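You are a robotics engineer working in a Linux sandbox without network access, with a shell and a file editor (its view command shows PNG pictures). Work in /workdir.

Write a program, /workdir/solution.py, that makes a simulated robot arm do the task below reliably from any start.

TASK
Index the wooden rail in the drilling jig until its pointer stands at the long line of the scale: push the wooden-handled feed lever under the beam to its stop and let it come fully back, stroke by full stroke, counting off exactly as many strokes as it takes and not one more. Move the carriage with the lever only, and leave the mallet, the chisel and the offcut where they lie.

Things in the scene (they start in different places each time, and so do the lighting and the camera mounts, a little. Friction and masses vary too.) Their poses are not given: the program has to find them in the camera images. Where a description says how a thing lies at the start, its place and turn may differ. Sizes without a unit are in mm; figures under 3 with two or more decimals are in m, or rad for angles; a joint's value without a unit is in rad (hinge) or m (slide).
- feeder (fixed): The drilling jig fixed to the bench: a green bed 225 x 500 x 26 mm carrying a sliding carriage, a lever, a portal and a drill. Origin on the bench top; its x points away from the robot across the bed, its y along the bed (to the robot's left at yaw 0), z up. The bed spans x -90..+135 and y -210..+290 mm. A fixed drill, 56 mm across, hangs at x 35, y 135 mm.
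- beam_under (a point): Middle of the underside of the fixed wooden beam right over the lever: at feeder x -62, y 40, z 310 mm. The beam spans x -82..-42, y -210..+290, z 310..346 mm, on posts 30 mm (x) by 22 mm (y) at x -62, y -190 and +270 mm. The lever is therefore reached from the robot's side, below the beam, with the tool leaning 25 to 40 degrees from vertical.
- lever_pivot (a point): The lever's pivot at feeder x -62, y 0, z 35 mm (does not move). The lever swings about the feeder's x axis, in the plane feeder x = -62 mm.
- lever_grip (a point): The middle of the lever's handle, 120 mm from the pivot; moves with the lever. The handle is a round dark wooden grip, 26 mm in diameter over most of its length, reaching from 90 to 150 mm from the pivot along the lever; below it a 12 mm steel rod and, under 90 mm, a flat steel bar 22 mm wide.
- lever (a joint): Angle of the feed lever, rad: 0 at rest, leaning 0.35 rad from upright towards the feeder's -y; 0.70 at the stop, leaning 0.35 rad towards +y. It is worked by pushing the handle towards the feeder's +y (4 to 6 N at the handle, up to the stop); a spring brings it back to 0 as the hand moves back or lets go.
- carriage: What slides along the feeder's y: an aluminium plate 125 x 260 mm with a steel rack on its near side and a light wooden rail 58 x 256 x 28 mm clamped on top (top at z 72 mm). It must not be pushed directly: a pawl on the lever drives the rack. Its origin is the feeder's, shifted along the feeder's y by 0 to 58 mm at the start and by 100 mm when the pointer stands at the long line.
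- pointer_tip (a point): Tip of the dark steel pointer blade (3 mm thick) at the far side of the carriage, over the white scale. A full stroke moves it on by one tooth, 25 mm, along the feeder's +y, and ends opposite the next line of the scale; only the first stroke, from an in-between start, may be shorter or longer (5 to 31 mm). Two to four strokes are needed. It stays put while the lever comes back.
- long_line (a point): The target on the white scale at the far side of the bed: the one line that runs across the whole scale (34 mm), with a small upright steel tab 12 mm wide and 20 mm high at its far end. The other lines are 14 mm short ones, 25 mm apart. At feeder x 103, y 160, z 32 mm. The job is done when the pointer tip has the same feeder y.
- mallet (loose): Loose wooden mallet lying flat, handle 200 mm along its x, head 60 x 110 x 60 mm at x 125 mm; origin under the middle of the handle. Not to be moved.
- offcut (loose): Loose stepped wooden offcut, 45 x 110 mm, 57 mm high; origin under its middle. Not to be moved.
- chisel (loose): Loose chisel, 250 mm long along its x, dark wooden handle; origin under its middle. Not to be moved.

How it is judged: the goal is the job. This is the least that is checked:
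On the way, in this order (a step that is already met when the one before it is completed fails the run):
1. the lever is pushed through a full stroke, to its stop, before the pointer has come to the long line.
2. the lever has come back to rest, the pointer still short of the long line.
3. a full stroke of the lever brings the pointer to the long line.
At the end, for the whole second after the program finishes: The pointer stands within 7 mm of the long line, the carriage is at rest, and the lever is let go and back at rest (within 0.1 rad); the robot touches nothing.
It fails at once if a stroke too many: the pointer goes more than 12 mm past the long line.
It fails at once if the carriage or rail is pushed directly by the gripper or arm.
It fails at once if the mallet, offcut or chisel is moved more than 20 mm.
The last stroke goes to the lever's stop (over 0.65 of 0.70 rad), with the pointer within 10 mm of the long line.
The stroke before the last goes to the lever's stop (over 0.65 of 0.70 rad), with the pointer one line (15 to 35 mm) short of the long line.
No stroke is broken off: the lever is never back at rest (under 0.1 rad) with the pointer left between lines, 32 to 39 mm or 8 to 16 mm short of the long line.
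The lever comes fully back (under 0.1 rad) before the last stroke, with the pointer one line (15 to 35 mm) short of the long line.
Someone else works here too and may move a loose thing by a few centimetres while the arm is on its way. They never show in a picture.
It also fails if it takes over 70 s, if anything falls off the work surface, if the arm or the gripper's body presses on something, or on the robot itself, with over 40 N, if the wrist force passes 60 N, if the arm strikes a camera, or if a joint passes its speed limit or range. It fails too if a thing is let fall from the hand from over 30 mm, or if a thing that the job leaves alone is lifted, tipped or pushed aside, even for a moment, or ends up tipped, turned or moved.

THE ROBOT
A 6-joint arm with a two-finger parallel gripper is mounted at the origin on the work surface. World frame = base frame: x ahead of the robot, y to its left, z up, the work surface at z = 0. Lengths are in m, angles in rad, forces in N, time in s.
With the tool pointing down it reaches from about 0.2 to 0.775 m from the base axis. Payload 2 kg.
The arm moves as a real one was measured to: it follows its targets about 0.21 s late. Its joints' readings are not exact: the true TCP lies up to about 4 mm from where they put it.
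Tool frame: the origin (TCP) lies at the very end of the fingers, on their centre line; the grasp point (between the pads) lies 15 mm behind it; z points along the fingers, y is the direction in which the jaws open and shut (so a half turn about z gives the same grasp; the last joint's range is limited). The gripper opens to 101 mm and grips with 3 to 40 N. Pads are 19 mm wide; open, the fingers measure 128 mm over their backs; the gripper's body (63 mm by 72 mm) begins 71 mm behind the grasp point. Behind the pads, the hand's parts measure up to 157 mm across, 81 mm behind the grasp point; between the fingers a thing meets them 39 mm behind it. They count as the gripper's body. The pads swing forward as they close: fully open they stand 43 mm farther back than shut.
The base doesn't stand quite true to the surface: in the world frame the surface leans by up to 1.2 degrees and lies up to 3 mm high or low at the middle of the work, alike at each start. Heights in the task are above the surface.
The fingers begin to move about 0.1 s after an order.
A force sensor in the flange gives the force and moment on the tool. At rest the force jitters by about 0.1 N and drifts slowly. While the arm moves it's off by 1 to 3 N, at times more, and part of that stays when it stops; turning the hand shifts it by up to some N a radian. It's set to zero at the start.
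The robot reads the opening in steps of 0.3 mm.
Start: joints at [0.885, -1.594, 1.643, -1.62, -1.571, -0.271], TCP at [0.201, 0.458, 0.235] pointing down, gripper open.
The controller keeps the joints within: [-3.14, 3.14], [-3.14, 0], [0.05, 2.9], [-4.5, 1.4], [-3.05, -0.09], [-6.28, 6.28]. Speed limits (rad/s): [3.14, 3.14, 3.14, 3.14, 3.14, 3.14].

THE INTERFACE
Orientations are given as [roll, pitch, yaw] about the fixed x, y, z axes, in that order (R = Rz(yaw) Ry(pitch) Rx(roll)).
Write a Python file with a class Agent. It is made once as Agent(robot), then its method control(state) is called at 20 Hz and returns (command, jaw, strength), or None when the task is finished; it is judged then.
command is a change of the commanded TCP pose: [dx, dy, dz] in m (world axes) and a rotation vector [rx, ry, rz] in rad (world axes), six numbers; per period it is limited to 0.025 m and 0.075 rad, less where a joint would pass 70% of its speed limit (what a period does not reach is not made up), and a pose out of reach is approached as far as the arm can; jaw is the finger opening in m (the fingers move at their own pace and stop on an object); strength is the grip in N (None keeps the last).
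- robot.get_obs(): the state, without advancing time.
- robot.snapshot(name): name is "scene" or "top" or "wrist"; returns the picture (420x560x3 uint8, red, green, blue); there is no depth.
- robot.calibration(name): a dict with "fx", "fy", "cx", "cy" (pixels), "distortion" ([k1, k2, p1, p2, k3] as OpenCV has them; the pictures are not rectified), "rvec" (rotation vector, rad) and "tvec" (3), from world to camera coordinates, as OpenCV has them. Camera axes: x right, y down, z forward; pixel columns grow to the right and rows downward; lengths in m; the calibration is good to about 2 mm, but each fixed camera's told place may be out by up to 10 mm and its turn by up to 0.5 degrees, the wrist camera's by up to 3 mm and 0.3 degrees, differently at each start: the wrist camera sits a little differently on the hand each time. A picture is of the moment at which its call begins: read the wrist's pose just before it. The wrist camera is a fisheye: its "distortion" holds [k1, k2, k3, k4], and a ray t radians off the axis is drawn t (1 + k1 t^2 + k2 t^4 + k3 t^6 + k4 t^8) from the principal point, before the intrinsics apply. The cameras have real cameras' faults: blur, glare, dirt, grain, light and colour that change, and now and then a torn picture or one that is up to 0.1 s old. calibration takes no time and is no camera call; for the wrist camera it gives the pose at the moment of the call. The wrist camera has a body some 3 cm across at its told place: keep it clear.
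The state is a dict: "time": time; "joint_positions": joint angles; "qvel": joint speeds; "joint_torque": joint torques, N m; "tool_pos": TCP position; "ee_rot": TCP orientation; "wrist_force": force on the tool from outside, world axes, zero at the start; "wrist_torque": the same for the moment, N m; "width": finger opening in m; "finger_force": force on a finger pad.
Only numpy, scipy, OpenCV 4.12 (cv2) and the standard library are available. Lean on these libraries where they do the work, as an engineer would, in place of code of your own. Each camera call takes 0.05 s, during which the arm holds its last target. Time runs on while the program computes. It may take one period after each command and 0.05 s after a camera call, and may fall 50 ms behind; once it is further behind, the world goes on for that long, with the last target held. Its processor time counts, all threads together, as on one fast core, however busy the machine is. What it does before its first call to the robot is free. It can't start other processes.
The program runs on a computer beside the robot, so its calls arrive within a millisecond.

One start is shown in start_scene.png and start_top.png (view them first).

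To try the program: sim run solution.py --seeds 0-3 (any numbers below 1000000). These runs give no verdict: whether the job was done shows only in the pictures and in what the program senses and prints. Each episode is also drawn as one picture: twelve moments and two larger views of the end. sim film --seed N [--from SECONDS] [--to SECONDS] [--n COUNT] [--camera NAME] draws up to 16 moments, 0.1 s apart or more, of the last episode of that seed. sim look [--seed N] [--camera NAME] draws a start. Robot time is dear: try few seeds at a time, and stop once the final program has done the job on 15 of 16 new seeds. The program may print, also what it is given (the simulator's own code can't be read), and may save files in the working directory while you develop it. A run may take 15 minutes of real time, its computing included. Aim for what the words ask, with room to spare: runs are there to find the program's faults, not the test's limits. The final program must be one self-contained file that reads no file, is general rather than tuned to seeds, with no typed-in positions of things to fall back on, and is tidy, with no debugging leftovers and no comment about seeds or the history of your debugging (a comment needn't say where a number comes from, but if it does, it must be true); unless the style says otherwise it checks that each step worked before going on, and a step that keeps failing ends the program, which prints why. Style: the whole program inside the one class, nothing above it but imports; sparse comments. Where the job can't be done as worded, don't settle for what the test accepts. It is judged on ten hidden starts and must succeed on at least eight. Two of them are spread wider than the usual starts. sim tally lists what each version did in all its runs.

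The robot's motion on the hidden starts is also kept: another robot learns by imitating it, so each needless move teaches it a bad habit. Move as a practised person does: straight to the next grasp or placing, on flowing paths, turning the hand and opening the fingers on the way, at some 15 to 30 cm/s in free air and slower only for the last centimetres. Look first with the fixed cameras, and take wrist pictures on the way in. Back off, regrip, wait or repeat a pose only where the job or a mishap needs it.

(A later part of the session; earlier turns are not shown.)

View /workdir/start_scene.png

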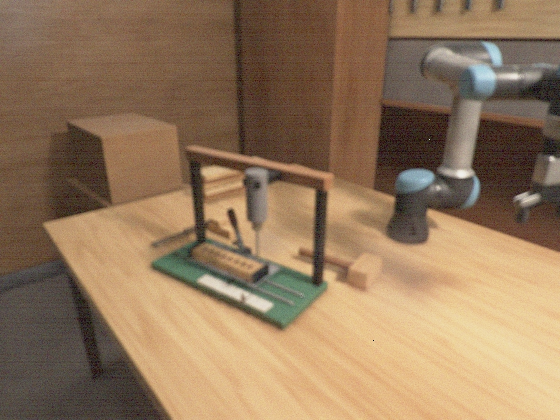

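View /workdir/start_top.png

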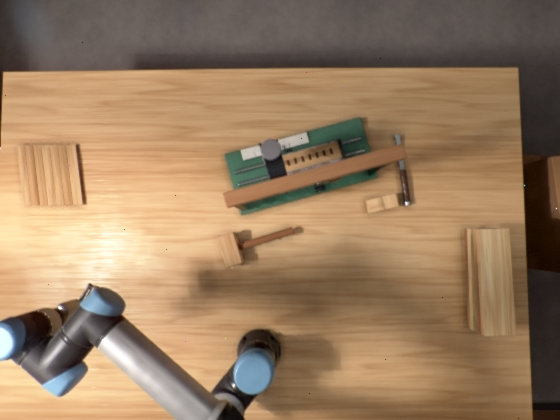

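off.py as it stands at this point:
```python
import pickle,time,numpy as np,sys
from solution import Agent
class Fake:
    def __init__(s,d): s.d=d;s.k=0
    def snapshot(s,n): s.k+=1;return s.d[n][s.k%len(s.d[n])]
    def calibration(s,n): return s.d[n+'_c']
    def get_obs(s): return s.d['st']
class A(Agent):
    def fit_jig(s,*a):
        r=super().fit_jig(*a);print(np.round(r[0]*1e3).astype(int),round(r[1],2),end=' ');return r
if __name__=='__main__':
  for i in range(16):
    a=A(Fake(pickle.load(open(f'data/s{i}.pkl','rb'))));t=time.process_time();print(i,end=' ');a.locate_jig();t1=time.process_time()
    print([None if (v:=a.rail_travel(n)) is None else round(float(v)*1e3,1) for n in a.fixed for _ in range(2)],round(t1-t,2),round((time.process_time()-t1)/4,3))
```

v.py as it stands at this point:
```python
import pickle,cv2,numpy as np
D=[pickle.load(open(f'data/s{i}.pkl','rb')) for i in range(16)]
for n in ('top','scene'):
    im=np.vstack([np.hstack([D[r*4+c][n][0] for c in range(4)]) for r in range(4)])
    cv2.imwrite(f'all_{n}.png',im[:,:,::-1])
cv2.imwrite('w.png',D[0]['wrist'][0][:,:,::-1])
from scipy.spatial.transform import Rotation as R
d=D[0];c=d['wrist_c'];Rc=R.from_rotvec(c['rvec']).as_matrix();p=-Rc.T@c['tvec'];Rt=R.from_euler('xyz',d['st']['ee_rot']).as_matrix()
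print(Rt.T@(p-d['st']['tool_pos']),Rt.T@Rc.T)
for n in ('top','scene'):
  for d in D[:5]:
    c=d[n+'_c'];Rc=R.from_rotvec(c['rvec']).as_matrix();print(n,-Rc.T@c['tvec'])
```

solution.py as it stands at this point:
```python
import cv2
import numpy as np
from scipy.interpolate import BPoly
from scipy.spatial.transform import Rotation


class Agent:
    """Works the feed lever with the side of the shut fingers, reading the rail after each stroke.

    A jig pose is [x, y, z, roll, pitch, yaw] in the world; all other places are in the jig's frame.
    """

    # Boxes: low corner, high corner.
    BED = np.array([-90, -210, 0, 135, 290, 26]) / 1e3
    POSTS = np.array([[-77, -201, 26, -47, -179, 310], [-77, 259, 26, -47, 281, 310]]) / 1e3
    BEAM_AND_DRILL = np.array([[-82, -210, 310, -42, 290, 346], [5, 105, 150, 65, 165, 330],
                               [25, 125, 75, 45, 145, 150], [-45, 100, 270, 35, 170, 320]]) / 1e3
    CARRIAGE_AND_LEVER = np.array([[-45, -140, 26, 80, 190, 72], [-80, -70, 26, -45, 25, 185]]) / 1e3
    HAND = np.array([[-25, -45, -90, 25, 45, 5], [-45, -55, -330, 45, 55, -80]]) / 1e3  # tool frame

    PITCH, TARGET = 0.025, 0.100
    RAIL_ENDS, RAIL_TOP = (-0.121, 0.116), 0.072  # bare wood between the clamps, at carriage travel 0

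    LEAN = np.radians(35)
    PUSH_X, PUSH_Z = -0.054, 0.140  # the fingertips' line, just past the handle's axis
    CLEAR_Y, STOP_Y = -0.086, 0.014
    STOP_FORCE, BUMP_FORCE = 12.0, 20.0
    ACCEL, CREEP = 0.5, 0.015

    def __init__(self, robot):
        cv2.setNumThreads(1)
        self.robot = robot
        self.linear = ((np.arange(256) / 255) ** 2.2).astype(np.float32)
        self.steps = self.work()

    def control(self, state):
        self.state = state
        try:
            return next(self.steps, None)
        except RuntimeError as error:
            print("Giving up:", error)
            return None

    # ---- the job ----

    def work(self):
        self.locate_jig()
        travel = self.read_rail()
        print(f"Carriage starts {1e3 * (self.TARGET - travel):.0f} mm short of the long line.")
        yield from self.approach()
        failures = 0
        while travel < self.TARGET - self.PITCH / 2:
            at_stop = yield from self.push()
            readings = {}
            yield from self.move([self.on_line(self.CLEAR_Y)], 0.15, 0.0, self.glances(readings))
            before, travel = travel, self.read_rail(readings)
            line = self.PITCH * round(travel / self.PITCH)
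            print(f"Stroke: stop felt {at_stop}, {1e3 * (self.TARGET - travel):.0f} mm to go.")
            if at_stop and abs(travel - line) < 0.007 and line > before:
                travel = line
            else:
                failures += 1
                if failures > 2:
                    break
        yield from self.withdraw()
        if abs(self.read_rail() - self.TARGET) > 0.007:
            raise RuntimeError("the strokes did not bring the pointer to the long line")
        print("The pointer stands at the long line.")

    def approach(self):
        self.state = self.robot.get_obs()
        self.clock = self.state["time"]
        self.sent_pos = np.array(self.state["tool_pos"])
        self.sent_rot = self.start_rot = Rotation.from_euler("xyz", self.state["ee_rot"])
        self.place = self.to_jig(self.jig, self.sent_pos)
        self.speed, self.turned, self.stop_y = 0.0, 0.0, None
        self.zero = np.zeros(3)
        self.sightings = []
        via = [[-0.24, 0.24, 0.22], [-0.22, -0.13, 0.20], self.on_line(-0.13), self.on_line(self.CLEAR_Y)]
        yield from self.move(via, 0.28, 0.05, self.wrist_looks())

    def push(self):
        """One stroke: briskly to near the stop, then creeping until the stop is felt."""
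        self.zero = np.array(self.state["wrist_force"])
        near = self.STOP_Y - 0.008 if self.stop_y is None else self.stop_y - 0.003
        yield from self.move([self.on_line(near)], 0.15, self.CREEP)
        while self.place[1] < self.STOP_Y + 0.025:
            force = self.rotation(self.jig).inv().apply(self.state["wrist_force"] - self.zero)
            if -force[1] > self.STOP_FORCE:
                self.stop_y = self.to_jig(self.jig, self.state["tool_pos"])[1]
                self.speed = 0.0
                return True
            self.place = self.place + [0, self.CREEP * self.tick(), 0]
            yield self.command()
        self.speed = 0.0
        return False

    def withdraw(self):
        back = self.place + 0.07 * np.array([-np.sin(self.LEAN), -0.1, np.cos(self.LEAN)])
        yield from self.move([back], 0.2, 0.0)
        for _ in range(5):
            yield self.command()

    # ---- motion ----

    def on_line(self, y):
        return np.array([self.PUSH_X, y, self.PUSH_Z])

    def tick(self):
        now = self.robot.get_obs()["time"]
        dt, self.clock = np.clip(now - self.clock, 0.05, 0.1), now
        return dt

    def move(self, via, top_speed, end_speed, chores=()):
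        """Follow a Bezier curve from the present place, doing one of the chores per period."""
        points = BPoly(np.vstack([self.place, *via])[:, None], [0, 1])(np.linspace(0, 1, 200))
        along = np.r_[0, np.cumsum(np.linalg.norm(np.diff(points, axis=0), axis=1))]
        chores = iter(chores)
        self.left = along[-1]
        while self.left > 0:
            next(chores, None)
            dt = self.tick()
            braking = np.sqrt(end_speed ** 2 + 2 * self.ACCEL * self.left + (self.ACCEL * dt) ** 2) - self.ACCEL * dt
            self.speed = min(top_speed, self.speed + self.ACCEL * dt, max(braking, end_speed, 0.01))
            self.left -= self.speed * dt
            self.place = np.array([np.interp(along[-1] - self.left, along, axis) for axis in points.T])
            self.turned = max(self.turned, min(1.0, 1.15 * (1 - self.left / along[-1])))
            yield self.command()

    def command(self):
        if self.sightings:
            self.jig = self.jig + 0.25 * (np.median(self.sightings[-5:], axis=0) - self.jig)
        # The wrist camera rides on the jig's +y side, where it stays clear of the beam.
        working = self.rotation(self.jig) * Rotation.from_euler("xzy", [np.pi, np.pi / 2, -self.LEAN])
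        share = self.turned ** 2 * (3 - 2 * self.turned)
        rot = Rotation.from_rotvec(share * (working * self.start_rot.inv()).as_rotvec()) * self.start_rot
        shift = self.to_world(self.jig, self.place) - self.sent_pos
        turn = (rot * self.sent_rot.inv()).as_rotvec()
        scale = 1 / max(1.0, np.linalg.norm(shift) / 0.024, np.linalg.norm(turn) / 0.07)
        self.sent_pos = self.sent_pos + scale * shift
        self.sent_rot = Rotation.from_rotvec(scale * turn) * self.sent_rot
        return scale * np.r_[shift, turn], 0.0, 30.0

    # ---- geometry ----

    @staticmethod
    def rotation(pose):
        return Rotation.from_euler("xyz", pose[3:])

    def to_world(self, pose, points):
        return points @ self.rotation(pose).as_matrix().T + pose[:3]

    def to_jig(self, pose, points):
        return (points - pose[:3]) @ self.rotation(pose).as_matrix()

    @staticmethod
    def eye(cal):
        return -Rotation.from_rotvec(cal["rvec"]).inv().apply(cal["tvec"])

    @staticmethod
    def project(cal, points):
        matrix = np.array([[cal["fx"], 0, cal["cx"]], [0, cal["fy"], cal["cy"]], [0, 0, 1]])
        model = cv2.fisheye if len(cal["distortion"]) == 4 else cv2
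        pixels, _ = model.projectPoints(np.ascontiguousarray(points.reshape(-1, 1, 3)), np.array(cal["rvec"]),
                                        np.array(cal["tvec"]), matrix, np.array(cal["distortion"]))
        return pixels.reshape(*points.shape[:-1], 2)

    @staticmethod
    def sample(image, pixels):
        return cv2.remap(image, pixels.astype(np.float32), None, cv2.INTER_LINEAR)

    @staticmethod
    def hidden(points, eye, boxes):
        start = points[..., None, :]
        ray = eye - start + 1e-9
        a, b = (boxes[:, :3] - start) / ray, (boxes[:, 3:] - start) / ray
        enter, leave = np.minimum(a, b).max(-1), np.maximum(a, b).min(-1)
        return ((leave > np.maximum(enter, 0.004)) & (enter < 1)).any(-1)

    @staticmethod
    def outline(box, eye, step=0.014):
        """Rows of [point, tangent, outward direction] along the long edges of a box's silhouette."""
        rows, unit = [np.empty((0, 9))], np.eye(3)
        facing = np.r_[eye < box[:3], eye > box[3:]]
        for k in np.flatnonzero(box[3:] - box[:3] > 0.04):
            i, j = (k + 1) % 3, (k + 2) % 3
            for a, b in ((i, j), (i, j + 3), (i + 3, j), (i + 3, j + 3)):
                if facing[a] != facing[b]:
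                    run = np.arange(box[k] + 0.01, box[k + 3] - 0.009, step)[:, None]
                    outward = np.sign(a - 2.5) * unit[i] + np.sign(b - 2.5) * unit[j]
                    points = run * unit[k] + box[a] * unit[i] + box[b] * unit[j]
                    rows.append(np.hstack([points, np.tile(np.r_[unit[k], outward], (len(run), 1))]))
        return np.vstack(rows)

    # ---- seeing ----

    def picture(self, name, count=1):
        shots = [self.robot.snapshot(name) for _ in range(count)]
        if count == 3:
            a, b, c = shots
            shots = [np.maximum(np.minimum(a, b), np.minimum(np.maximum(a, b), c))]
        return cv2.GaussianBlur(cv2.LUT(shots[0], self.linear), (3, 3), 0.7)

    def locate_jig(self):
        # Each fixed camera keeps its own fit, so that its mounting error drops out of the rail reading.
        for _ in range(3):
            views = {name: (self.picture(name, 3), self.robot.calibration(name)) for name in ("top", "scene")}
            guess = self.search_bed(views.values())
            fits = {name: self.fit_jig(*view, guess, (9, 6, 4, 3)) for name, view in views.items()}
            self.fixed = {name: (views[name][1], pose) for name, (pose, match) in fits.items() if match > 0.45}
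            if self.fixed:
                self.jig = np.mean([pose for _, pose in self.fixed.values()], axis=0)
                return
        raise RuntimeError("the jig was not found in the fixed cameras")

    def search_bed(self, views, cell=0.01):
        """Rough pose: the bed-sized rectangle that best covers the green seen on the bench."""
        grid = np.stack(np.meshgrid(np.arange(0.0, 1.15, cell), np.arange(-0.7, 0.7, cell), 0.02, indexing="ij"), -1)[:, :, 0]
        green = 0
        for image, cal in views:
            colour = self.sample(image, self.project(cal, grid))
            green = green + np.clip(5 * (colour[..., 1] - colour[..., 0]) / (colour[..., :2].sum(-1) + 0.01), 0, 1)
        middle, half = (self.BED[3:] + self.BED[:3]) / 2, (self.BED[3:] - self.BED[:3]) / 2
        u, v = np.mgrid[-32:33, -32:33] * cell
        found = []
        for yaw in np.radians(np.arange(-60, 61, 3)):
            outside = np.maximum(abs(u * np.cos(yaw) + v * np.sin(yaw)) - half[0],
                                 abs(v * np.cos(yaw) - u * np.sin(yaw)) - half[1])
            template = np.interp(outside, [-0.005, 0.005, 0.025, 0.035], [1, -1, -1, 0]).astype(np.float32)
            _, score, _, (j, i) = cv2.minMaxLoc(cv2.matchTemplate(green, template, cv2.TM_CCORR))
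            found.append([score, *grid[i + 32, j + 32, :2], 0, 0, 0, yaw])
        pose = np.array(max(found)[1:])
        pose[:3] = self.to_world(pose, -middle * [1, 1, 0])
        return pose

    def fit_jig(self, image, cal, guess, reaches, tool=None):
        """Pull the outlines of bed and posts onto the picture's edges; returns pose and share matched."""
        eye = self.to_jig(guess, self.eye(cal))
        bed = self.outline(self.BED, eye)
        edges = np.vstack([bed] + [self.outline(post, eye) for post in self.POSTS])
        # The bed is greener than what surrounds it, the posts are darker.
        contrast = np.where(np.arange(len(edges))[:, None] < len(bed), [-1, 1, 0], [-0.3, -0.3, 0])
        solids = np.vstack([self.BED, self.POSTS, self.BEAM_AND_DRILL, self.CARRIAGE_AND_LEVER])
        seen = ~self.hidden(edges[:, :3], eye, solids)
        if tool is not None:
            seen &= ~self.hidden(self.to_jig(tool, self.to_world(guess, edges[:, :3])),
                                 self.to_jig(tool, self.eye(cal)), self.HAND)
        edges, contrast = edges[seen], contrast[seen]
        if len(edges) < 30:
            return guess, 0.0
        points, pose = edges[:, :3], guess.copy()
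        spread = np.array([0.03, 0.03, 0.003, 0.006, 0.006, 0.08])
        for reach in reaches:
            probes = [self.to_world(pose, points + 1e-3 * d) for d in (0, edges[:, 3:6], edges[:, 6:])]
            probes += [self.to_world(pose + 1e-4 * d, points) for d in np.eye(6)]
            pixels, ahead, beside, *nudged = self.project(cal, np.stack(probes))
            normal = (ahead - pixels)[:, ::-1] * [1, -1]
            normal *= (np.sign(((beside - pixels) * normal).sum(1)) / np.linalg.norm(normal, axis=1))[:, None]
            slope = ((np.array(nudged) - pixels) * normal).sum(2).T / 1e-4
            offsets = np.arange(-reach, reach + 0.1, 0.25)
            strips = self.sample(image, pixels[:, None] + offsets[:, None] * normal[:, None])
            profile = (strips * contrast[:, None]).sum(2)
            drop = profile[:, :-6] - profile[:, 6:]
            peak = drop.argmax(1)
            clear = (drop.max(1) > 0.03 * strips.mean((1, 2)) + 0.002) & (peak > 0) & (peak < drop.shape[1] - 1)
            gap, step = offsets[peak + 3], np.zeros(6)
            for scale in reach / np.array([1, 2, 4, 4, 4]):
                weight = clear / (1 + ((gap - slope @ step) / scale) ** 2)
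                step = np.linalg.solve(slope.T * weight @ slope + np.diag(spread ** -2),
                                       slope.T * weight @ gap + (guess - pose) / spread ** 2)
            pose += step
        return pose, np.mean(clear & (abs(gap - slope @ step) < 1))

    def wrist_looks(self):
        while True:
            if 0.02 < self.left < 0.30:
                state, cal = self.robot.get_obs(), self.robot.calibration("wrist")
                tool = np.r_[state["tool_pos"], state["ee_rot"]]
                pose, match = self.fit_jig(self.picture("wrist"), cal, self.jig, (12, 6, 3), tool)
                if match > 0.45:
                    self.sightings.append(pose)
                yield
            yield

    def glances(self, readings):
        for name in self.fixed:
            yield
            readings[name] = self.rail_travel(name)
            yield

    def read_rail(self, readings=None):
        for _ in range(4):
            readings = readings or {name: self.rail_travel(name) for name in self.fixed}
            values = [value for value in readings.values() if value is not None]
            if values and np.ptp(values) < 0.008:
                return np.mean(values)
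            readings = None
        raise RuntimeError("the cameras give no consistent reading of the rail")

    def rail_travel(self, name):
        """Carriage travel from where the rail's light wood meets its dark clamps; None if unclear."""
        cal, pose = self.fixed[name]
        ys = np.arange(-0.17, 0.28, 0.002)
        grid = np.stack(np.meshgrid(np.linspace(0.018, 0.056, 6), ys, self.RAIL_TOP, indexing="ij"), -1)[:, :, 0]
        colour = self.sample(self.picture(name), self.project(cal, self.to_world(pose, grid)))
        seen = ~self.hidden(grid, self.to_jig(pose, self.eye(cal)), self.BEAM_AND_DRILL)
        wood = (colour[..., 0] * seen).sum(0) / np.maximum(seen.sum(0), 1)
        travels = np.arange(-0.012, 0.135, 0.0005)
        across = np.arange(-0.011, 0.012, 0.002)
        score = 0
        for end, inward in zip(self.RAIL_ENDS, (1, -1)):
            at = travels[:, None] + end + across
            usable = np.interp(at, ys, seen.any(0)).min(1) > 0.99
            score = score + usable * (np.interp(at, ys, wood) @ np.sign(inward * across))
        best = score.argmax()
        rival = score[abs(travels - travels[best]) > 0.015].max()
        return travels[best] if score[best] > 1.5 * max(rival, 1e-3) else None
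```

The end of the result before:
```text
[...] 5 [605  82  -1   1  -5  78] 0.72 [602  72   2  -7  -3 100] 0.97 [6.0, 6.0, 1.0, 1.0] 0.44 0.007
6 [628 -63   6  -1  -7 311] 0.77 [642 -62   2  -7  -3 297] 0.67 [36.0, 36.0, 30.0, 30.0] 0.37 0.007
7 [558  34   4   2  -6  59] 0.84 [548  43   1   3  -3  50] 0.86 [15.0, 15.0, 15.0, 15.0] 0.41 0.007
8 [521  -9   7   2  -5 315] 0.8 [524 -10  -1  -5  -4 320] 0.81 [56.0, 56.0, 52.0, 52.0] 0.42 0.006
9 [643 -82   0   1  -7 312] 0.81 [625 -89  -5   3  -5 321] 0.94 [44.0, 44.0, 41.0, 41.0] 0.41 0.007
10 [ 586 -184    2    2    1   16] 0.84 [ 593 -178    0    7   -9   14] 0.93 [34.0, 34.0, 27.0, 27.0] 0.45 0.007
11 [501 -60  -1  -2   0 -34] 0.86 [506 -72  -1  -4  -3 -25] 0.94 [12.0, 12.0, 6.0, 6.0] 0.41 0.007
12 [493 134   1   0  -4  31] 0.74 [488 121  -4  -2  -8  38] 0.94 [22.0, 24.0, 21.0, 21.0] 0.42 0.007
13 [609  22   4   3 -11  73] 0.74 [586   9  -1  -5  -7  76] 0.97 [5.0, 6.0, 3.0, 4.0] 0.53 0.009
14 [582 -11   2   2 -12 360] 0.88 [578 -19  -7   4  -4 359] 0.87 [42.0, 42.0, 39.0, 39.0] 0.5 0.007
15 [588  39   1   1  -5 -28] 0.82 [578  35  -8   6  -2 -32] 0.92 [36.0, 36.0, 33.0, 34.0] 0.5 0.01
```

```bash
cd /workdir; cat > dbg.py <<'E'
from off import *
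import cv2
rows=[];acc=0
for i in range(16):
    d=pickle.load(open(f'data/s{i}.pkl','rb'));a=Agent(Fake(d));a.locate_jig()
    cal,pose=a.fixed['top'];im=a.picture('top',3)
    g=np.stack(np.meshgrid(np.arange(.145,.07,-.001),np.arange(.3,-.22,-.001),.032,indexing='ij'),-1)[:,:,0]
    c=a.sample(im,a.project(cal,a.to_world(pose,g)))[...,2]
    def ed(p,x):
        h=(p.max()*.95+np.median(p[p<p.max()/2]))/2;k=np.flatnonzero(p>h);return np.round(x[k[[0,-1]]]*1e3)
    print(i,ed(c[:,270:300].mean(1),g[:,0,0]),ed(c[20:40].mean(0)[30:400],g[0,30:400,1]))
    if i in(2,4,0):
      g=np.stack(np.meshgrid(np.linspace(.018,.056,6),np.arange(-.17,.28,.002),.072,indexing='ij'),-1)[:,:,0]
      c=a.sample(im,a.project(cal,a.to_world(pose,g)));seen=~a.hidden(g,a.to_jig(pose,a.eye(cal)),a.BEAM_AND_DRILL)
      print(''.join(map(str,seen.sum(0))));print(((c[...,0]*seen).sum(0)/np.maximum(seen.sum(0),1)*100).astype(int))
E
python3 dbg.py
```

```text
0 [129.  94.] [230.  -8.]
6666666666666666666666666666666666666666666666666666666666666666666666666666666666666666666666666666666666666666666666666666666666666666666666600000000000000000000000000000000000000000000000000000666666666666666666666666666666
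[ 5  5  5  6  6  6  6  6  6  6  5  5  5  5  4  4  4  4  4  4  4  4  4  4
  4  4  4  4  4  4  4  4  4  4  4  4  3  3  3  3  3  3  3  2  2  2  2  3
  5  9 13 17 21 23 25 26 27 27 27 28 27 26 23 21 19 20 21 24 27 29 30 31
 31 30 28 26 24 23 24 26 29 31 33 34 34 34 33 31 29 28 28 29 31 33 35 36
 36 35 35 33 32 31 30 30 32 33 35 36 36 36 36 35 34 33 32 32 33 34 36 37
 38 38 38 37 37 35 34 34 34 35 37 38 39 39 39 39 38 37 36 35 35 36 38  0
  0  0  0  0  0  0  0  0  0  0  0  0  0  0  0  0  0  0  0  0  0  0  0  0
  0  0  0  0  0  0  0  0  0  0  0  0  0  0  0  0  0  0  0  0  0  0  0  0
  0  0  0  0 11 11 11 11 11 11 11 11 11 11 11 11 11 12 12 12 12 13 13 11
 10  9  9  9 10 12 15 21 27 33]
1 [131.  94.] [229. -10.]
2 [131.  95.] [159.  -7.]
6666666666666666666666666666666666666666666666666666666666666666666666666666666666666666666666666666666666666666666666666666666666666666666666666111111111000000000000000000000000000000000000000000000000006666666666666666666666
[ 2  2  2  2  2  2  2  2  2  2  2  2  2  2  2  2  1  1  2  2  2  2  2  2
  2  2  1  1  1  1  1  1  1  1  1  1  1  1  0  0  0  0  1  3  5  8 10 12
 13 13 14 14 14 14 14 13 12 11 10 10 11 12 14 15 16 17 17 17 16 15 14 14
 15 17 19 22 23 24 25 25 25 23 22 21 21 22 25 28 31 32 34 34 33 32 29 26
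 25 25 28 30 33 35 36 36 36 35 32 29 27 27 28 30 33 36 37 38 38 37 35 33
 30 28 27 30 32 35 37 38 38 38 36 34 31 30 29 30 33 37 39 41 42 42 42 40
 37 47 46 45 46 46 46 46 46 45  0  0  0  0  0  0  0  0  0  0  0  0  0  0
  0  0  0  0  0  0  0  0  0  0  0  0  0  0  0  0  0  0  0  0  0  0  0  0
  0  0  0  0  0  0  0  0  0  0  0  0  7  7  7  7  7  7  7  7  8  8  8  8
  7  7  7  7  9 11 15 21 27 33]
3 [129.  95.] [230.  -7.]
4 [128.  93.] [228.  -7.]
5555555555555555555555555555555555555555555555555555555555555555555555555555555555555555555555555555555555555555555555555555555555555555555555500000000000000000000000000000000000000000000000000000005555555555555555555555555555
[ 3  3  3  3  3  2  2  2  2  2  2  2  2  2  2  2  2  2  2  2  2  2  2  2
  2  2  2  2  2  2  1  1  1  1  1  1  1  1  1  1  1  2  3  6 10 14 17 19
 20 21 22 22 23 23 23 22 20 17 15 14 16 19 22 25 27 27 28 26 25 22 20 18
 20 23 27 31 34 35 36 36 35 32 29 27 27 29 33 36 39 40 41 40 38 36 32 28
 27 28 31 34 37 39 40 40 39 36 32 29 27 27 29 33 38 40 42 42 42 40 37 33
 31 30 31 36 41 44 47 48 48 48 45 42 38 36 36 39 44 48 51 52 53 53 50  0
  0  0  0  0  0  0  0  0  0  0  0  0  0  0  0  0  0  0  0  0  0  0  0  0
  0  0  0  0  0  0  0  0  0  0  0  0  0  0  0  0  0  0  0  0  0  0  0  0
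  0  0  0  0  0  0 14 14 14 14 14 14 14 14 14 14 15 15 15 15 15 15 14 14
 13 13 14 15 16 21 26 36 44 51]
5 [131.  71.] [270.  -9.]
6 [128.  93.] [230.  -4.]
7 [129.  94.] [176.  -8.]
8 [130.  95.] [230.  -7.]
9 [134.  93.] [233.  -9.]
10 [129.  95.] [229.  -7.]
11 [133.  95.] [234.  -9.]
12 [132.  71.] [228. -11.]
13 [129.  94.] [270.  -8.]
14 [130.  94.] [229.  -9.]
15 [131.  94.] [182. -10.]
```

```bash
cd /workdir; python3 - <<'E'
s=open('solution.py').read()
s=s.replace('''    POSTS =''','''    SCALE = np.array([94, -8, 26, 130, 229, 32]) / 1e3
    POSTS =''',1)
a=s.index('        bed = self.outline(self.BED, eye)');b=s.index('        solids =')
s=s[:a]+'''        # Each part with the mix of red, green and blue that is higher inside it than around it.
        parts = [(self.BED, [-0.8, 1, 0]), (self.SCALE, [0, 0, 1])] + [(post, [-0.3, -0.3, 0]) for post in self.POSTS]
        outlines = [self.outline(box, eye) for box, _ in parts]
        edges = np.vstack(outlines)
        contrast = np.repeat([mix for _, mix in parts], [len(rows) for rows in outlines], axis=0)
'''+s[b:]
s=s.replace("bed and posts","bed, scale and posts")
s=s.replace('''            score = score + usable * (np.interp(at, ys, wood) @ np.sign(inward * across))
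''','''            light = np.interp(at, ys, wood)
            score = score + usable * (light @ np.sign(inward * across)) / (light.sum(1) + wood.max())
''').replace("1.5 * max(rival, 1e-3)","1.5 * max(rival, 0.15)")
open('solution.py','w').write(s)
E
for k in 1.0 0.8 0.6; do echo $k; sed -i -E "s/\(self.BED, \[-[0-9.]+,/(self.BED, [-$k,/" solution.py; OPENBLAS_NUM_THREADS=1 python3 off.py; done
```

```text
1.0
0 [551 -75   6   3  -7 -52] 0.89 [539 -85  -2   5  -4 -34] 0.77 [48.0, 48.0, 47.0, 47.0] 0.35 0.004
1 [ 616 -117   -1    0   -6  399] 0.91 [ 628 -133   -6    1   -4  406] 0.85 [44.0, 44.0, 44.0, 44.0] 0.28 0.005
2 [607 -15   6   6  -7  -9] 0.92 [593 -15  -6   7  -5  -3] 0.94 [38.0, 38.0, 37.0, 37.0] 0.29 0.005
3 [645 -63   3   1  -8 348] 0.81 [644 -62  -2  -5  -7 360] 0.93 [8.0, 8.0, 11.0, 11.0] 0.28 0.005
4 [664 -67  -1   2  -1 -22] 0.88 [667 -79   3   1  -7   2] 0.77 [38.0, 38.0, 34.0, 33.0] 0.29 0.005
5 [605  82  -1   1  -6  78] 0.79 [602  71   2  -8  -3 100] 0.95 [5.0, 5.0, 3.0, 2.0] 0.29 0.005
6 [628 -63   5   0  -7 312] 0.8 [632 -70  -1  -3  -9 327] 0.78 [34.0, 34.0, 32.0, 32.0] 0.28 0.005
7 [558  34   4   2  -6  59] 0.86 [542  39  -1   4  -8  62] 0.73 [15.0, 15.0, 17.0, 17.0] 0.28 0.004
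8 [522  -8   7   2  -5 316] 0.83 [524 -10  -1  -4  -6 321] 0.84 [52.0, 52.0, 54.0, 54.0] 0.28 0.005
9 [643 -82   0   1  -8 311] 0.86 [625 -88  -5   3  -6 321] 0.94 [42.0, 42.0, 43.0, 43.0] 0.33 0.005
10 [ 586 -184    2    2    1   16] 0.85 [ 589 -182   -2    7  -10   19] 0.76 [30.0, 30.0, 31.0, 31.0] 0.31 0.004
11 [501 -60   0  -2   0 -36] 0.87 [506 -73  -1  -4  -3 -25] 0.95 [10.0, 10.0, 9.0, 9.0] 0.37 0.005
12 [494 134   2   0  -3  29] 0.79 [488 121  -4  -3  -7  37] 0.95 [20.0, 20.0, 22.0, 22.0] 0.33 0.005
13 [610  23   3   1 -10  74] 0.77 [586   9  -1  -4  -8  77] 0.97 [4.0, 4.0, 6.0, 6.0] 0.32 0.005
14 [582 -11   2   2 -12 359] 0.9 [578 -19  -7   5  -5 361] 0.86 [38.0, 38.0, 39.0, 40.0] 0.32 0.005
15 [589  39   1   1  -6 -28] 0.84 [578  35  -8   5  -3 -31] 0.91 [32.0, 32.0, 36.0, 35.0] 0.31 0.005
0.8
0 [551 -74   5   2  -5 -51] 0.92 [540 -85  -2   6  -5 -35] 0.79 [48.0, 48.0, 47.0, 47.0] 0.29 0.007
1 [ 617 -118   -2    0   -7  399] 0.9 [ 627 -134   -6    1   -3  408] 0.85 [44.0, 44.0, 45.0, 45.0] 0.3 0.005
2 [606 -15   6   6  -6  -8] 0.92 [593 -15  -5   5  -5  -3] 0.92 [38.0, 38.0, 38.0, 38.0] 0.28 0.005
3 [645 -63   2   2  -7 349] 0.88 [644 -63  -2  -5  -7 360] 0.94 [8.0, 8.0, 11.0, 11.0] 0.29 0.005
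4 [665 -67  -2   3   0 -21] 0.88 [667 -80   2   1  -8   2] 0.8 [36.0, 36.0, 35.0, 34.0] 0.29 0.005
5 [605  82  -2  -1  -4  81] 0.75 [602  71   2  -8  -4 101] 0.9 [6.0, 6.0, 3.0, 2.0] 0.29 0.005
6 [627 -63   4   0  -6 312] 0.84 [632 -70   0  -3  -8 325] 0.79 [34.0, 34.0, 32.0, 32.0] 0.3 0.005
7 [558  35   3   1  -5  60] 0.85 [543  39  -1   4  -8  62] 0.77 [15.0, 15.0, 18.0, 18.0] 0.29 0.005
8 [521  -8   5   1  -3 317] 0.9 [523 -11  -1  -4  -5 320] 0.83 [52.0, 52.0, 54.0, 54.0] 0.29 0.005
9 [643 -82   0   2  -8 311] 0.84 [625 -90  -5   1  -6 322] 0.93 [42.0, 42.0, 43.0, 43.0] 0.28 0.005
10 [ 586 -183    1    1    3   17] 0.84 [ 588 -184   -3    5  -10   19] 0.82 [30.0, 30.0, 33.0, 32.0] 0.29 0.005
11 [502 -60  -1  -1   0 -32] 0.83 [506 -73  -1  -3  -5 -24] 0.96 [8.0, 8.0, 9.0, 9.0] 0.29 0.005
12 [494 134   1   0  -4  33] 0.8 [487 121  -5  -4  -6  38] 0.94 [20.0, 20.0, 21.0, 21.0] 0.3 0.005
13 [610  23   1  -1  -6  77] 0.8 [586   9  -1  -5  -7  76] 0.96 [3.0, 4.0, 6.0, 6.0] 0.34 0.006
14 [582 -11   0   2 -11 362] 0.85 [578 -20  -6   3  -5 362] 0.82 [36.0, 36.0, 39.0, 40.0] 0.37 0.007
15 [589  39  -1   0  -4 -25] 0.83 [578  35  -8   5  -3 -31] 0.9 [32.0, 32.0, 36.0, 36.0] 0.39 0.007
0.6
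0 [552 -74   2   1  -3 -47] 0.71 [539 -85  -1   2  -4 -35] 0.76 [46.0, 48.0, 49.0, 49.0] 0.35 0.006
1 [ 618 -120   -2   -2  -10  402] 0.85 [ 627 -135   -7   -1   -3  409] 0.74 [46.0, 46.0, 45.0, 45.0] 0.29 0.005
2 [607 -14   5   8  -6  -9] 0.67 [592 -16  -5   5  -3  -3] 0.71 [36.0, 36.0, 39.0, 39.0] 0.33 0.006
3 [645 -63   2   3  -7 350] 0.87 [643 -63  -2  -5  -5 362] 0.73 [8.0, 8.0, 11.0, 11.0] 0.36 0.007
4 [665 -66  -2   5  -3 -20] 0.77 [665 -83   1  -4  -6   3] 0.77 [36.0, 36.0, 35.0, 35.0] 0.38 0.007
5 [605  76   0   2  -6  86] 0.59 [602  71   2  -9  -3 102] 0.76 [10.0, 10.0, 3.0, 3.0] 0.37 0.007
6 [627 -62   2   0  -6 311] 0.78 [631 -71  -1  -5  -7 328] 0.79 [32.0, 32.0, 33.0, 33.0] 0.37 0.007
7 [559  38   1  -1  -4  62] 0.71 [540  37  -1   1  -5  63] 0.77 [17.0, 17.0, 19.0, 19.0] 0.37 0.007
8 [521  -7   3   1  -2 318] 0.76 [522 -11  -1  -3  -4 322] 0.66 [50.0, 50.0, 55.0, 55.0] 0.38 0.007
9 [643 -81  -1   2  -8 311] 0.8 [624 -91  -6   0  -4 324] 0.84 [40.0, 40.0, 43.0, 43.0] 0.37 0.007
10 [ 589 -181   -2   -1    4   19] 0.7 [ 584 -188   -4    1   -7   23] 0.75 [28.0, 28.0, 33.0, 33.0] 0.37 0.007
11 [502 -59  -1  -1   1 -27] 0.7 [507 -72   0  -1  -4 -24] 0.76 [8.0, 8.0, 11.0, 11.0] 0.37 0.007
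12 [494 135   0   1  -4  32] 0.78 [487 120  -5  -5  -4  40] 0.85 [18.0, 18.0, 21.0, 21.0] 0.37 0.007
13 [611  23   0  -2  -6  80] 0.72 [585   8  -2  -6  -7  79] 0.69 [4.0, 4.0, 6.0, 7.0] 0.37 0.007
14 [583 -13  -2   1 -10 367] 0.8 [577 -20  -6   2  -3 362] 0.69 [38.0, 38.0, 40.0, 41.0] 0.3 0.006
15 [590  38  -3  -1  -4 -22] 0.78 [578  35  -7   6  -4 -31] 0.64 [32.0, 32.0, 37.0, 37.0] 0.34 0.008
```

```bash
cd /workdir; sed -i -E "s/\(self.BED, \[-[0-9.]+,/(self.BED, [-1,/" solution.py; cat > kin.py <<'E'
import numpy as np, itertools
from scipy.spatial.transform import Rotation as R
from solution import Agent
d=[.1625,0,0,.1333,.0997,.0996+.234];a=[0,-.425,-.3922,0,0,0];al=[np.pi/2,0,0,np.pi/2,-np.pi/2,0]
def fk(q):
    T=np.diag([-1.,-1,1,1]);Ts=[T]
    for i in range(6):
        c,s,ca,sa=np.cos(q[i]),np.sin(q[i]),np.cos(al[i]),np.sin(al[i])
        T=T@np.array([[c,-s*ca,s*sa,a[i]*c],[s,c*ca,-c*sa,a[i]*s],[0,sa,ca,d[i]],[0,0,0,1]]);Ts.append(T)
    return Ts
q0=np.array([.8847,-1.5939,1.6434,-1.6203,-1.5708,-.2713]);T=fk(q0)[-1];print(T.round(3))
R0=R.from_euler('xyz',[np.pi,0,1.156]);off=R.from_matrix(T[:3,:3]).inv()*R0
def ik(q,p,r):
    for _ in range(5):
        Ts=fk(q);e=Ts[-1];J=np.array([np.r_[np.cross(t[:3,2],e[:3,3]-t[:3,3]),t[:3,2]] for t in Ts[:6]]).T
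        q=q+np.linalg.solve(J,np.r_[p-e[:3,3],(r*off.inv()*R.from_matrix(e[:3,:3]).inv()).as_rotvec()])
    return q
class F:
    t=0
    def get_obs(s): return dict(time=s.t,tool_pos=np.array([.2015,.4576,.235]),ee_rot=[np.pi,0,1.156],wrist_force=np.zeros(3))
    def calibration(s,n): pass
class A(Agent):
    def picture(s,n): s.robot.t+=.05
    def fit_jig(s,*a): return s.jig,0
def bd(P,B): return np.linalg.norm(np.maximum(0,np.maximum(B[:,:3]-P[:,None],P[:,None]-B[:,3:])),axis=2).min(1)
for x,y,yaw in itertools.product((.44,.58,.72),(-.25,.2),(-.25,.6)):
    f=F();g=A(f);g.jig=np.array([x,y,0,0,0,yaw]);q=q0;mx=0;Q=[];cl=[];v=0
    for c in g.approach():
        f.t+=.05;n=ik(q,g.sent_pos,g.sent_rot);mx=max(mx,abs(n-q).max()/.05);q=n;Q.append(q)
        S=np.array([[.097,-.005,-.173,.025],[0,0,-.12,.045],[0,0,-.16,.045],[0,0,-.2,.045],[0,0,-.28,.05],[0,0,-.33,.06],[0,.04,-.09,.02],[0,-.04,-.09,.02],[0,0,-.005,.012],[0,0,-.03,.012]])
        P=g.to_jig(g.jig,g.sent_rot.apply(S[:,:3])+g.sent_pos)
        h=np.array([[-.062,-r*np.sin(.35),.035+r*np.cos(.35)] for r in np.arange(0,.146,.005)])
        cl.append([(bd(P,np.vstack([g.POSTS,g.BEAM_AND_DRILL]))-S[:,3]).min(),(np.linalg.norm(P[:,None]-h,axis=2).min(1)-S[:,3]).min()-.013])
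    Q=np.array(Q);print(x,y,yaw,'T',round(f.t,1),'qd',round(mx,2),'clear',np.min(cl,0).round(3),'q2min',Q[:,1].min().round(2),'q3max',Q[:,2].max().round(2),q.round(2))
E
python3 kin.py
```

```text
[[ 0.915 -0.403  0.     0.202]
 [-0.403 -0.915  0.     0.457]
 [ 0.    -0.    -1.     0.234]
 [ 0.     0.     0.     1.   ]]
0.44 -0.25 -0.25 T 3.6 qd 4614.14 clear [0.03  0.013] q2min -4.23 q3max 4.19 [ -57.95  161.86 -249.45 -131.03   19.87 -125.17]
0.44 -0.25 0.6 T 4.0 qd 3785.58 clear [-0.015  0.013] q2min -399.15 q3max 47.26 [  33.79 -399.15   32.6   377.68   10.4   -24.88]
0.44 0.2 -0.25 T 2.1 qd 2.15 clear [0.03  0.013] q2min -2.31 q3max 2.58 [ 0.22 -2.13  2.56 -2.55 -1.83 -1.18]
0.44 0.2 0.6 T 2.6 qd 6.28 clear [-0.02   0.013] q2min -2.76 q3max 2.47 [-0.52 -2.07  2.47 -2.26 -1.03 -2.61]
0.58 -0.25 -0.25 T 3.7 qd 1.6 clear [0.03  0.013] q2min -2.41 q3max 2.41 [-1.03 -1.61  2.2  -2.63 -1.16 -2.25]
0.58 -0.25 0.6 T 4.1 qd 2.62 clear [0.026 0.013] q2min -2.55 q3max 2.22 [-1.04 -1.22  1.59 -1.9  -0.96 -3.22]
0.58 0.2 -0.25 T 2.3 qd 1.6 clear [0.03  0.013] q2min -1.92 q3max 2.39 [ 0.13 -1.72  2.33 -2.75 -1.79 -1.25]
0.58 0.2 0.6 T 2.7 qd 3.06 clear [0.03  0.013] q2min -2.22 q3max 2.34 [-0.34 -1.61  2.18 -2.53 -1.09 -2.41]
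0.72 -0.25 -0.25 T 3.9 qd 1.22 clear [0.03  0.013] q2min -2.01 q3max 2.25 [-0.79 -1.32  1.9  -2.69 -1.27 -2.02]
0.72 -0.25 0.6 T 4.3 qd 1.65 clear [0.03  0.013] q2min -2.26 q3max 2.18 [-0.87 -0.97  1.25 -1.92 -0.96 -3.01]
0.72 0.2 -0.25 T 2.7 qd 1.51 clear [0.03  0.013] q2min -1.61 q3max 2.12 [ 0.09 -1.41  2.01 -2.76 -1.77 -1.29]
0.72 0.2 0.6 T 3.0 qd 1.96 clear [0.03  0.013] q2min -1.9 q3max 2.15 [-0.25 -1.28  1.81 -2.53 -1.12 -2.33]
```

```bash
cd /workdir; python3 - <<'E'
s=open('solution.py').read()
a=s.index("        working = self.rotation(self.jig)");b=s.index("        shift = self.to_world(self.jig, self.place)")
s=s[:a]+'''        jig = self.rotation(self.jig)
        upright = jig * Rotation.from_euler("xz", [np.pi, np.pi / 2])
        turned, leaned = self.phase ** 2 * (3 - 2 * self.phase)
        rot = (Rotation.from_rotvec(jig.apply([0, -leaned * self.LEAN, 0]))
               * Rotation.from_rotvec(turned * (upright * self.start_rot.inv()).as_rotvec()) * self.start_rot)
'''+s[b:]
s=s.replace('''            self.turned = max(self.turned, min(1.0, 1.15 * (1 - self.left / along[-1])))
''','''            # The hand turns early but leans late, which keeps the wrist away from the robot's base.
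            turned, leaned = 1.3 * (1 - self.left / along[-1]), (0.36 - self.left) / 0.32
            self.phase = np.clip([turned, min(turned, leaned)], self.phase, 1)
''')
s=s.replace("self.speed, self.turned, self.stop_y = 0.0, 0.0, None","self.speed, self.phase, self.stop_y = 0.0, np.zeros(2), None")
s=s.replace("[[-0.24, 0.24, 0.22], [-0.22, -0.13, 0.20],","[[-0.27, 0.6 * self.place[1], 0.22], [-0.22, -0.14, 0.18],")
open('solution.py','w').write(s)
E
sed -i 's/(.44,.58,.72),(-.25,.2),(-.25,.6)/(.46,.52,.7),(-.22,.16),(-.2,.5)/; s/np.min(cl,0).round(3)/np.min(cl,0).round(3),np.min(cl[:-8],0).round(3)/' kin.py; python3 kin.py
```

```text
[[ 0.915 -0.403  0.     0.202]
 [-0.403 -0.915  0.     0.457]
 [ 0.    -0.    -1.     0.234]
 [ 0.     0.     0.     1.   ]]
0.46 -0.22 -0.2 T 3.5 qd 2.27 clear [0.03  0.013] [0.05  0.035] q2min -2.33 q3max 2.4 [-1.32 -1.93  2.39 -2.33 -1.03 -2.61]
0.46 -0.22 0.5 T 4.0 qd 2.56 clear [0.012 0.013] [0.012 0.032] q2min -2.56 q3max 2.18 [-1.23 -1.5   1.93 -1.88 -0.97 -3.34]
0.46 0.16 -0.2 T 2.2 qd 2.03 clear [0.03  0.013] [0.05  0.044] q2min -2.49 q3max 2.62 [-0.04 -2.19  2.59 -2.57 -1.66 -1.44]
0.46 0.16 0.5 T 2.7 qd 3.34 clear [0.007 0.013] [0.007 0.046] q2min -2.45 q3max 2.47 [-0.6  -2.06  2.47 -2.28 -1.04 -2.58]
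0.52 -0.22 -0.2 T 3.5 qd 1.79 clear [0.03  0.013] [0.052 0.037] q2min -2.16 q3max 2.37 [-1.14 -1.78  2.32 -2.5  -1.09 -2.42]
0.52 -0.22 0.5 T 4.0 qd 2.04 clear [0.027 0.013] [0.027 0.032] q2min -2.41 q3max 2.16 [-1.12 -1.41  1.85 -1.97 -0.96 -3.21]
0.52 0.16 -0.2 T 2.3 qd 2.02 clear [0.03  0.013] [0.052 0.046] q2min -2.25 q3max 2.55 [-0.03 -1.96  2.49 -2.71 -1.67 -1.43]
0.52 0.16 0.5 T 2.7 qd 2.79 clear [0.03  0.013] [0.05  0.039] q2min -2.22 q3max 2.38 [-0.49 -1.84  2.36 -2.46 -1.07 -2.47]
0.7 -0.22 -0.2 T 3.8 qd 1.95 clear [0.03  0.013] [0.052 0.038] q2min -1.78 q3max 2.09 [-0.79 -1.38  1.97 -2.68 -1.25 -2.07]
0.7 -0.22 0.5 T 4.1 qd 1.4 clear [0.03  0.013] [0.05 0.03] q2min -2.07 q3max 2.04 [-0.87 -1.1   1.48 -2.08 -0.97 -2.89]
0.7 0.16 -0.2 T 2.7 qd 2.39 clear [0.03  0.013] [0.05  0.045] q2min -1.75 q3max 2.21 [-0.02 -1.48  2.1  -2.8  -1.67 -1.42]
0.7 0.16 0.5 T 3.0 qd 1.84 clear [0.03  0.013] [0.05  0.037] q2min -1.75 q3max 2.03 [-0.32 -1.36  1.92 -2.58 -1.14 -2.29]
```

```bash
cd /workdir; python3 - <<'E'
s=open('solution.py').read()
a=s.index("    def tick(self)");b=s.index("    def move(self")
s=s[:a]+s[b:]
s=s.replace("self.CREEP * self.tick()","self.CREEP * self.DT").replace("    ACCEL, CREEP = 0.5, 0.015","    DT, ACCEL, CREEP = 0.05, 0.6, 0.015")
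s=s.replace('''        self.state = self.robot.get_obs()
        self.clock = self.state["time"]
''','')
s=s.replace('''            dt = self.tick()
            braking = np.sqrt(end_speed ** 2 + 2 * self.ACCEL * self.left + (self.ACCEL * dt) ** 2) - self.ACCEL * dt
            self.speed = min(top_speed, self.speed + self.ACCEL * dt, max(braking, end_speed, 0.01))
            self.left -= self.speed * dt
''','''            gain = self.ACCEL * self.DT
            braking = np.sqrt(end_speed ** 2 + 2 * self.ACCEL * self.left + gain ** 2) - gain
            self.speed = min(top_speed, self.speed + gain, max(braking, end_speed, 0.01))
            self.left -= self.speed * self.DT
''')
s=s.replace("[-0.27, 0.6 * self.place[1], 0.22]","[-0.29, 0.75 * self.place[1], 0.22]")
s=s.replace('''                    self.sightings.append(pose)
                yield
''','''                    self.sightings.append(pose)
                yield
                yield
''').replace("0.02 < self.left < 0.30","0.02 < self.left < 0.25")
open('solution.py','w').write(s)
E
sed -i 's/f=F();g=A(f);/f=F();g=A(f);g.state=f.get_obs();/' kin.py; python3 kin.py
cat > wrap.py <<'E'

import pickle, time
Base = Agent
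class Rec:
    def __init__(s, r): s.r=r; s.pics=[]
    def get_obs(s): return s.r.get_obs()
    def calibration(s,n): return s.r.calibration(n)
    def snapshot(s,n):
        o=s.r.get_obs(); c=s.r.calibration(n); im=s.r.snapshot(n); s.pics.append((n,o,c,im)); return im
class Agent(Base):
    def __init__(s, r):
        super().__init__(Rec(r)); s.log=[]; s.fits=[]; s.reads=[]
    def fit_jig(s,*a):
        t=time.process_time(); r=super().fit_jig(*a); s.fits.append((s.robot.get_obs()['time'],len(s.robot.pics)-1,a[2].copy(),r[0],r[1],time.process_time()-t)); return r
    def rail_travel(s,n):
        v=super().rail_travel(n); s.reads.append((n[0],None if v is None else round(float(v)*1e3,1))); return v
    def control(s, st):
        c=super().control(st)
        if c is not None: s.log.append((st,s.place.copy(),s.jig.copy(),s.sent_pos.copy(),c[0]))
        else:
            print('reads',s.reads)
            f='data/r%05d.pkl'%(int(abs(s.robot.calibration('top')['tvec'].sum())*1e7)%100000); print('FILE',f)
            pickle.dump(dict(log=s.log,fits=s.fits,pics=s.robot.pics,fixed=s.fixed),open(f,'wb'))
        return c
E
cat > go.sh <<'E'
cat solution.py wrap.py > dev.py; sim run dev.py --seeds $1 > out.txt; grep -v FILE out.txt
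awk '/^seed/{s=$2} /FILE/{print s,$2}' out.txt | tr -d : | while read s f; do mv $f data/run$s.pkl; done
E
bash go.sh 0-1
```

```text
[[ 0.915 -0.403  0.     0.202]
 [-0.403 -0.915  0.     0.457]
 [ 0.    -0.    -1.     0.234]
 [ 0.     0.     0.     1.   ]]
0.46 -0.22 -0.2 T 3.7 qd 1.33 clear [0.03  0.013] [0.05  0.033] q2min -2.34 q3max 2.41 [-1.32 -1.93  2.39 -2.33 -1.03 -2.61]
0.46 -0.22 0.5 T 4.2 qd 3.08 clear [0.028 0.013] [0.028 0.03 ] q2min -2.66 q3max 2.2 [-1.23 -1.5   1.93 -1.88 -0.97 -3.34]
0.46 0.16 -0.2 T 2.4 qd 1.19 clear [0.03  0.013] [0.05  0.042] q2min -2.48 q3max 2.62 [-0.04 -2.19  2.59 -2.57 -1.66 -1.44]
0.46 0.16 0.5 T 2.9 qd 2.19 clear [0.019 0.013] [0.019 0.038] q2min -2.46 q3max 2.47 [-0.6  -2.06  2.47 -2.28 -1.04 -2.58]
0.52 -0.22 -0.2 T 3.7 qd 1.09 clear [0.03  0.013] [0.05  0.033] q2min -2.16 q3max 2.37 [-1.14 -1.78  2.32 -2.5  -1.09 -2.42]
0.52 -0.22 0.5 T 4.2 qd 2.24 clear [0.03  0.013] [0.04  0.029] q2min -2.48 q3max 2.18 [-1.12 -1.41  1.85 -1.97 -0.96 -3.21]
0.52 0.16 -0.2 T 2.5 qd 1.18 clear [0.03  0.013] [0.049 0.04 ] q2min -2.25 q3max 2.55 [-0.03 -1.96  2.49 -2.71 -1.67 -1.43]
0.52 0.16 0.5 T 3.0 qd 1.75 clear [0.03  0.013] [0.049 0.037] q2min -2.22 q3max 2.39 [-0.49 -1.84  2.36 -2.46 -1.07 -2.47]
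0.7 -0.22 -0.2 T 4.0 qd 1.15 clear [0.03  0.013] [0.05  0.034] q2min -1.75 q3max 2.09 [-0.79 -1.38  1.97 -2.68 -1.25 -2.07]
0.7 -0.22 0.5 T 4.3 qd 1.44 clear [0.03  0.013] [0.05  0.028] q2min -2.11 q3max 2.06 [-0.87 -1.1   1.48 -2.08 -0.97 -2.89]
0.7 0.16 -0.2 T 2.9 qd 1.4 clear [0.03  0.013] [0.05  0.044] q2min -1.74 q3max 2.21 [-0.02 -1.48  2.1  -2.8  -1.67 -1.42]
0.7 0.16 0.5 T 3.2 qd 1.33 clear [0.03  0.013] [0.049 0.035] q2min -1.75 q3max 2.04 [-0.32 -1.36  1.92 -2.58 -1.14 -2.29]
seed 0: ran (13.95 s, 0.1 s of it while the program computed)
  peaks (forces smoothed over 0.04 s; joint_speed as a share of its limit): {'wrist_N': 22.65, 'joint_speed': 0.37}
  printed:
    Carriage starts 52 mm short of the long line.
    Stroke: stop felt True, 49 mm to go.
    Stroke: stop felt True, 24 mm to go.
    Stroke: stop felt True, -2 mm to go.
    The pointer stands at the long line.
    reads [('t', 48.0), ('s', 47.0), ('t', 52.0), ('s', 50.0), ('t', 76.0), ('s', 76.0), ('t', 102.0), ('s', 101.0), ('t', 102.0), ('s', 101.0)]
seed 1: ran (13.35 s, 0.1 s of it while the program computed)
  peaks (forces smoothed over 0.04 s; joint_speed as a share of its limit): {'wrist_N': 54.88, 'joint_speed': 0.46}
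  printed:
    Carriage starts 55 mm short of the long line.
    Stroke: stop felt True, 46 mm to go.
    Stroke: stop felt True, 21 mm to go.
    Stroke: stop felt True, -3 mm to go.
    The pointer stands at the long line.
    reads [('t', 44.0), ('s', 45.0), ('t', 54.0), ('s', 54.0), ('t', 79.0), ('s', 79.0), ('t', 103.0), ('s', 103.0), ('t', 103.0), ('s', 103.0)]
seed 0 drawn, picture: /workdir/pics/film_20_0.png
seed 1 drawn, picture: /workdir/pics/film_20_1.png
2 run
```

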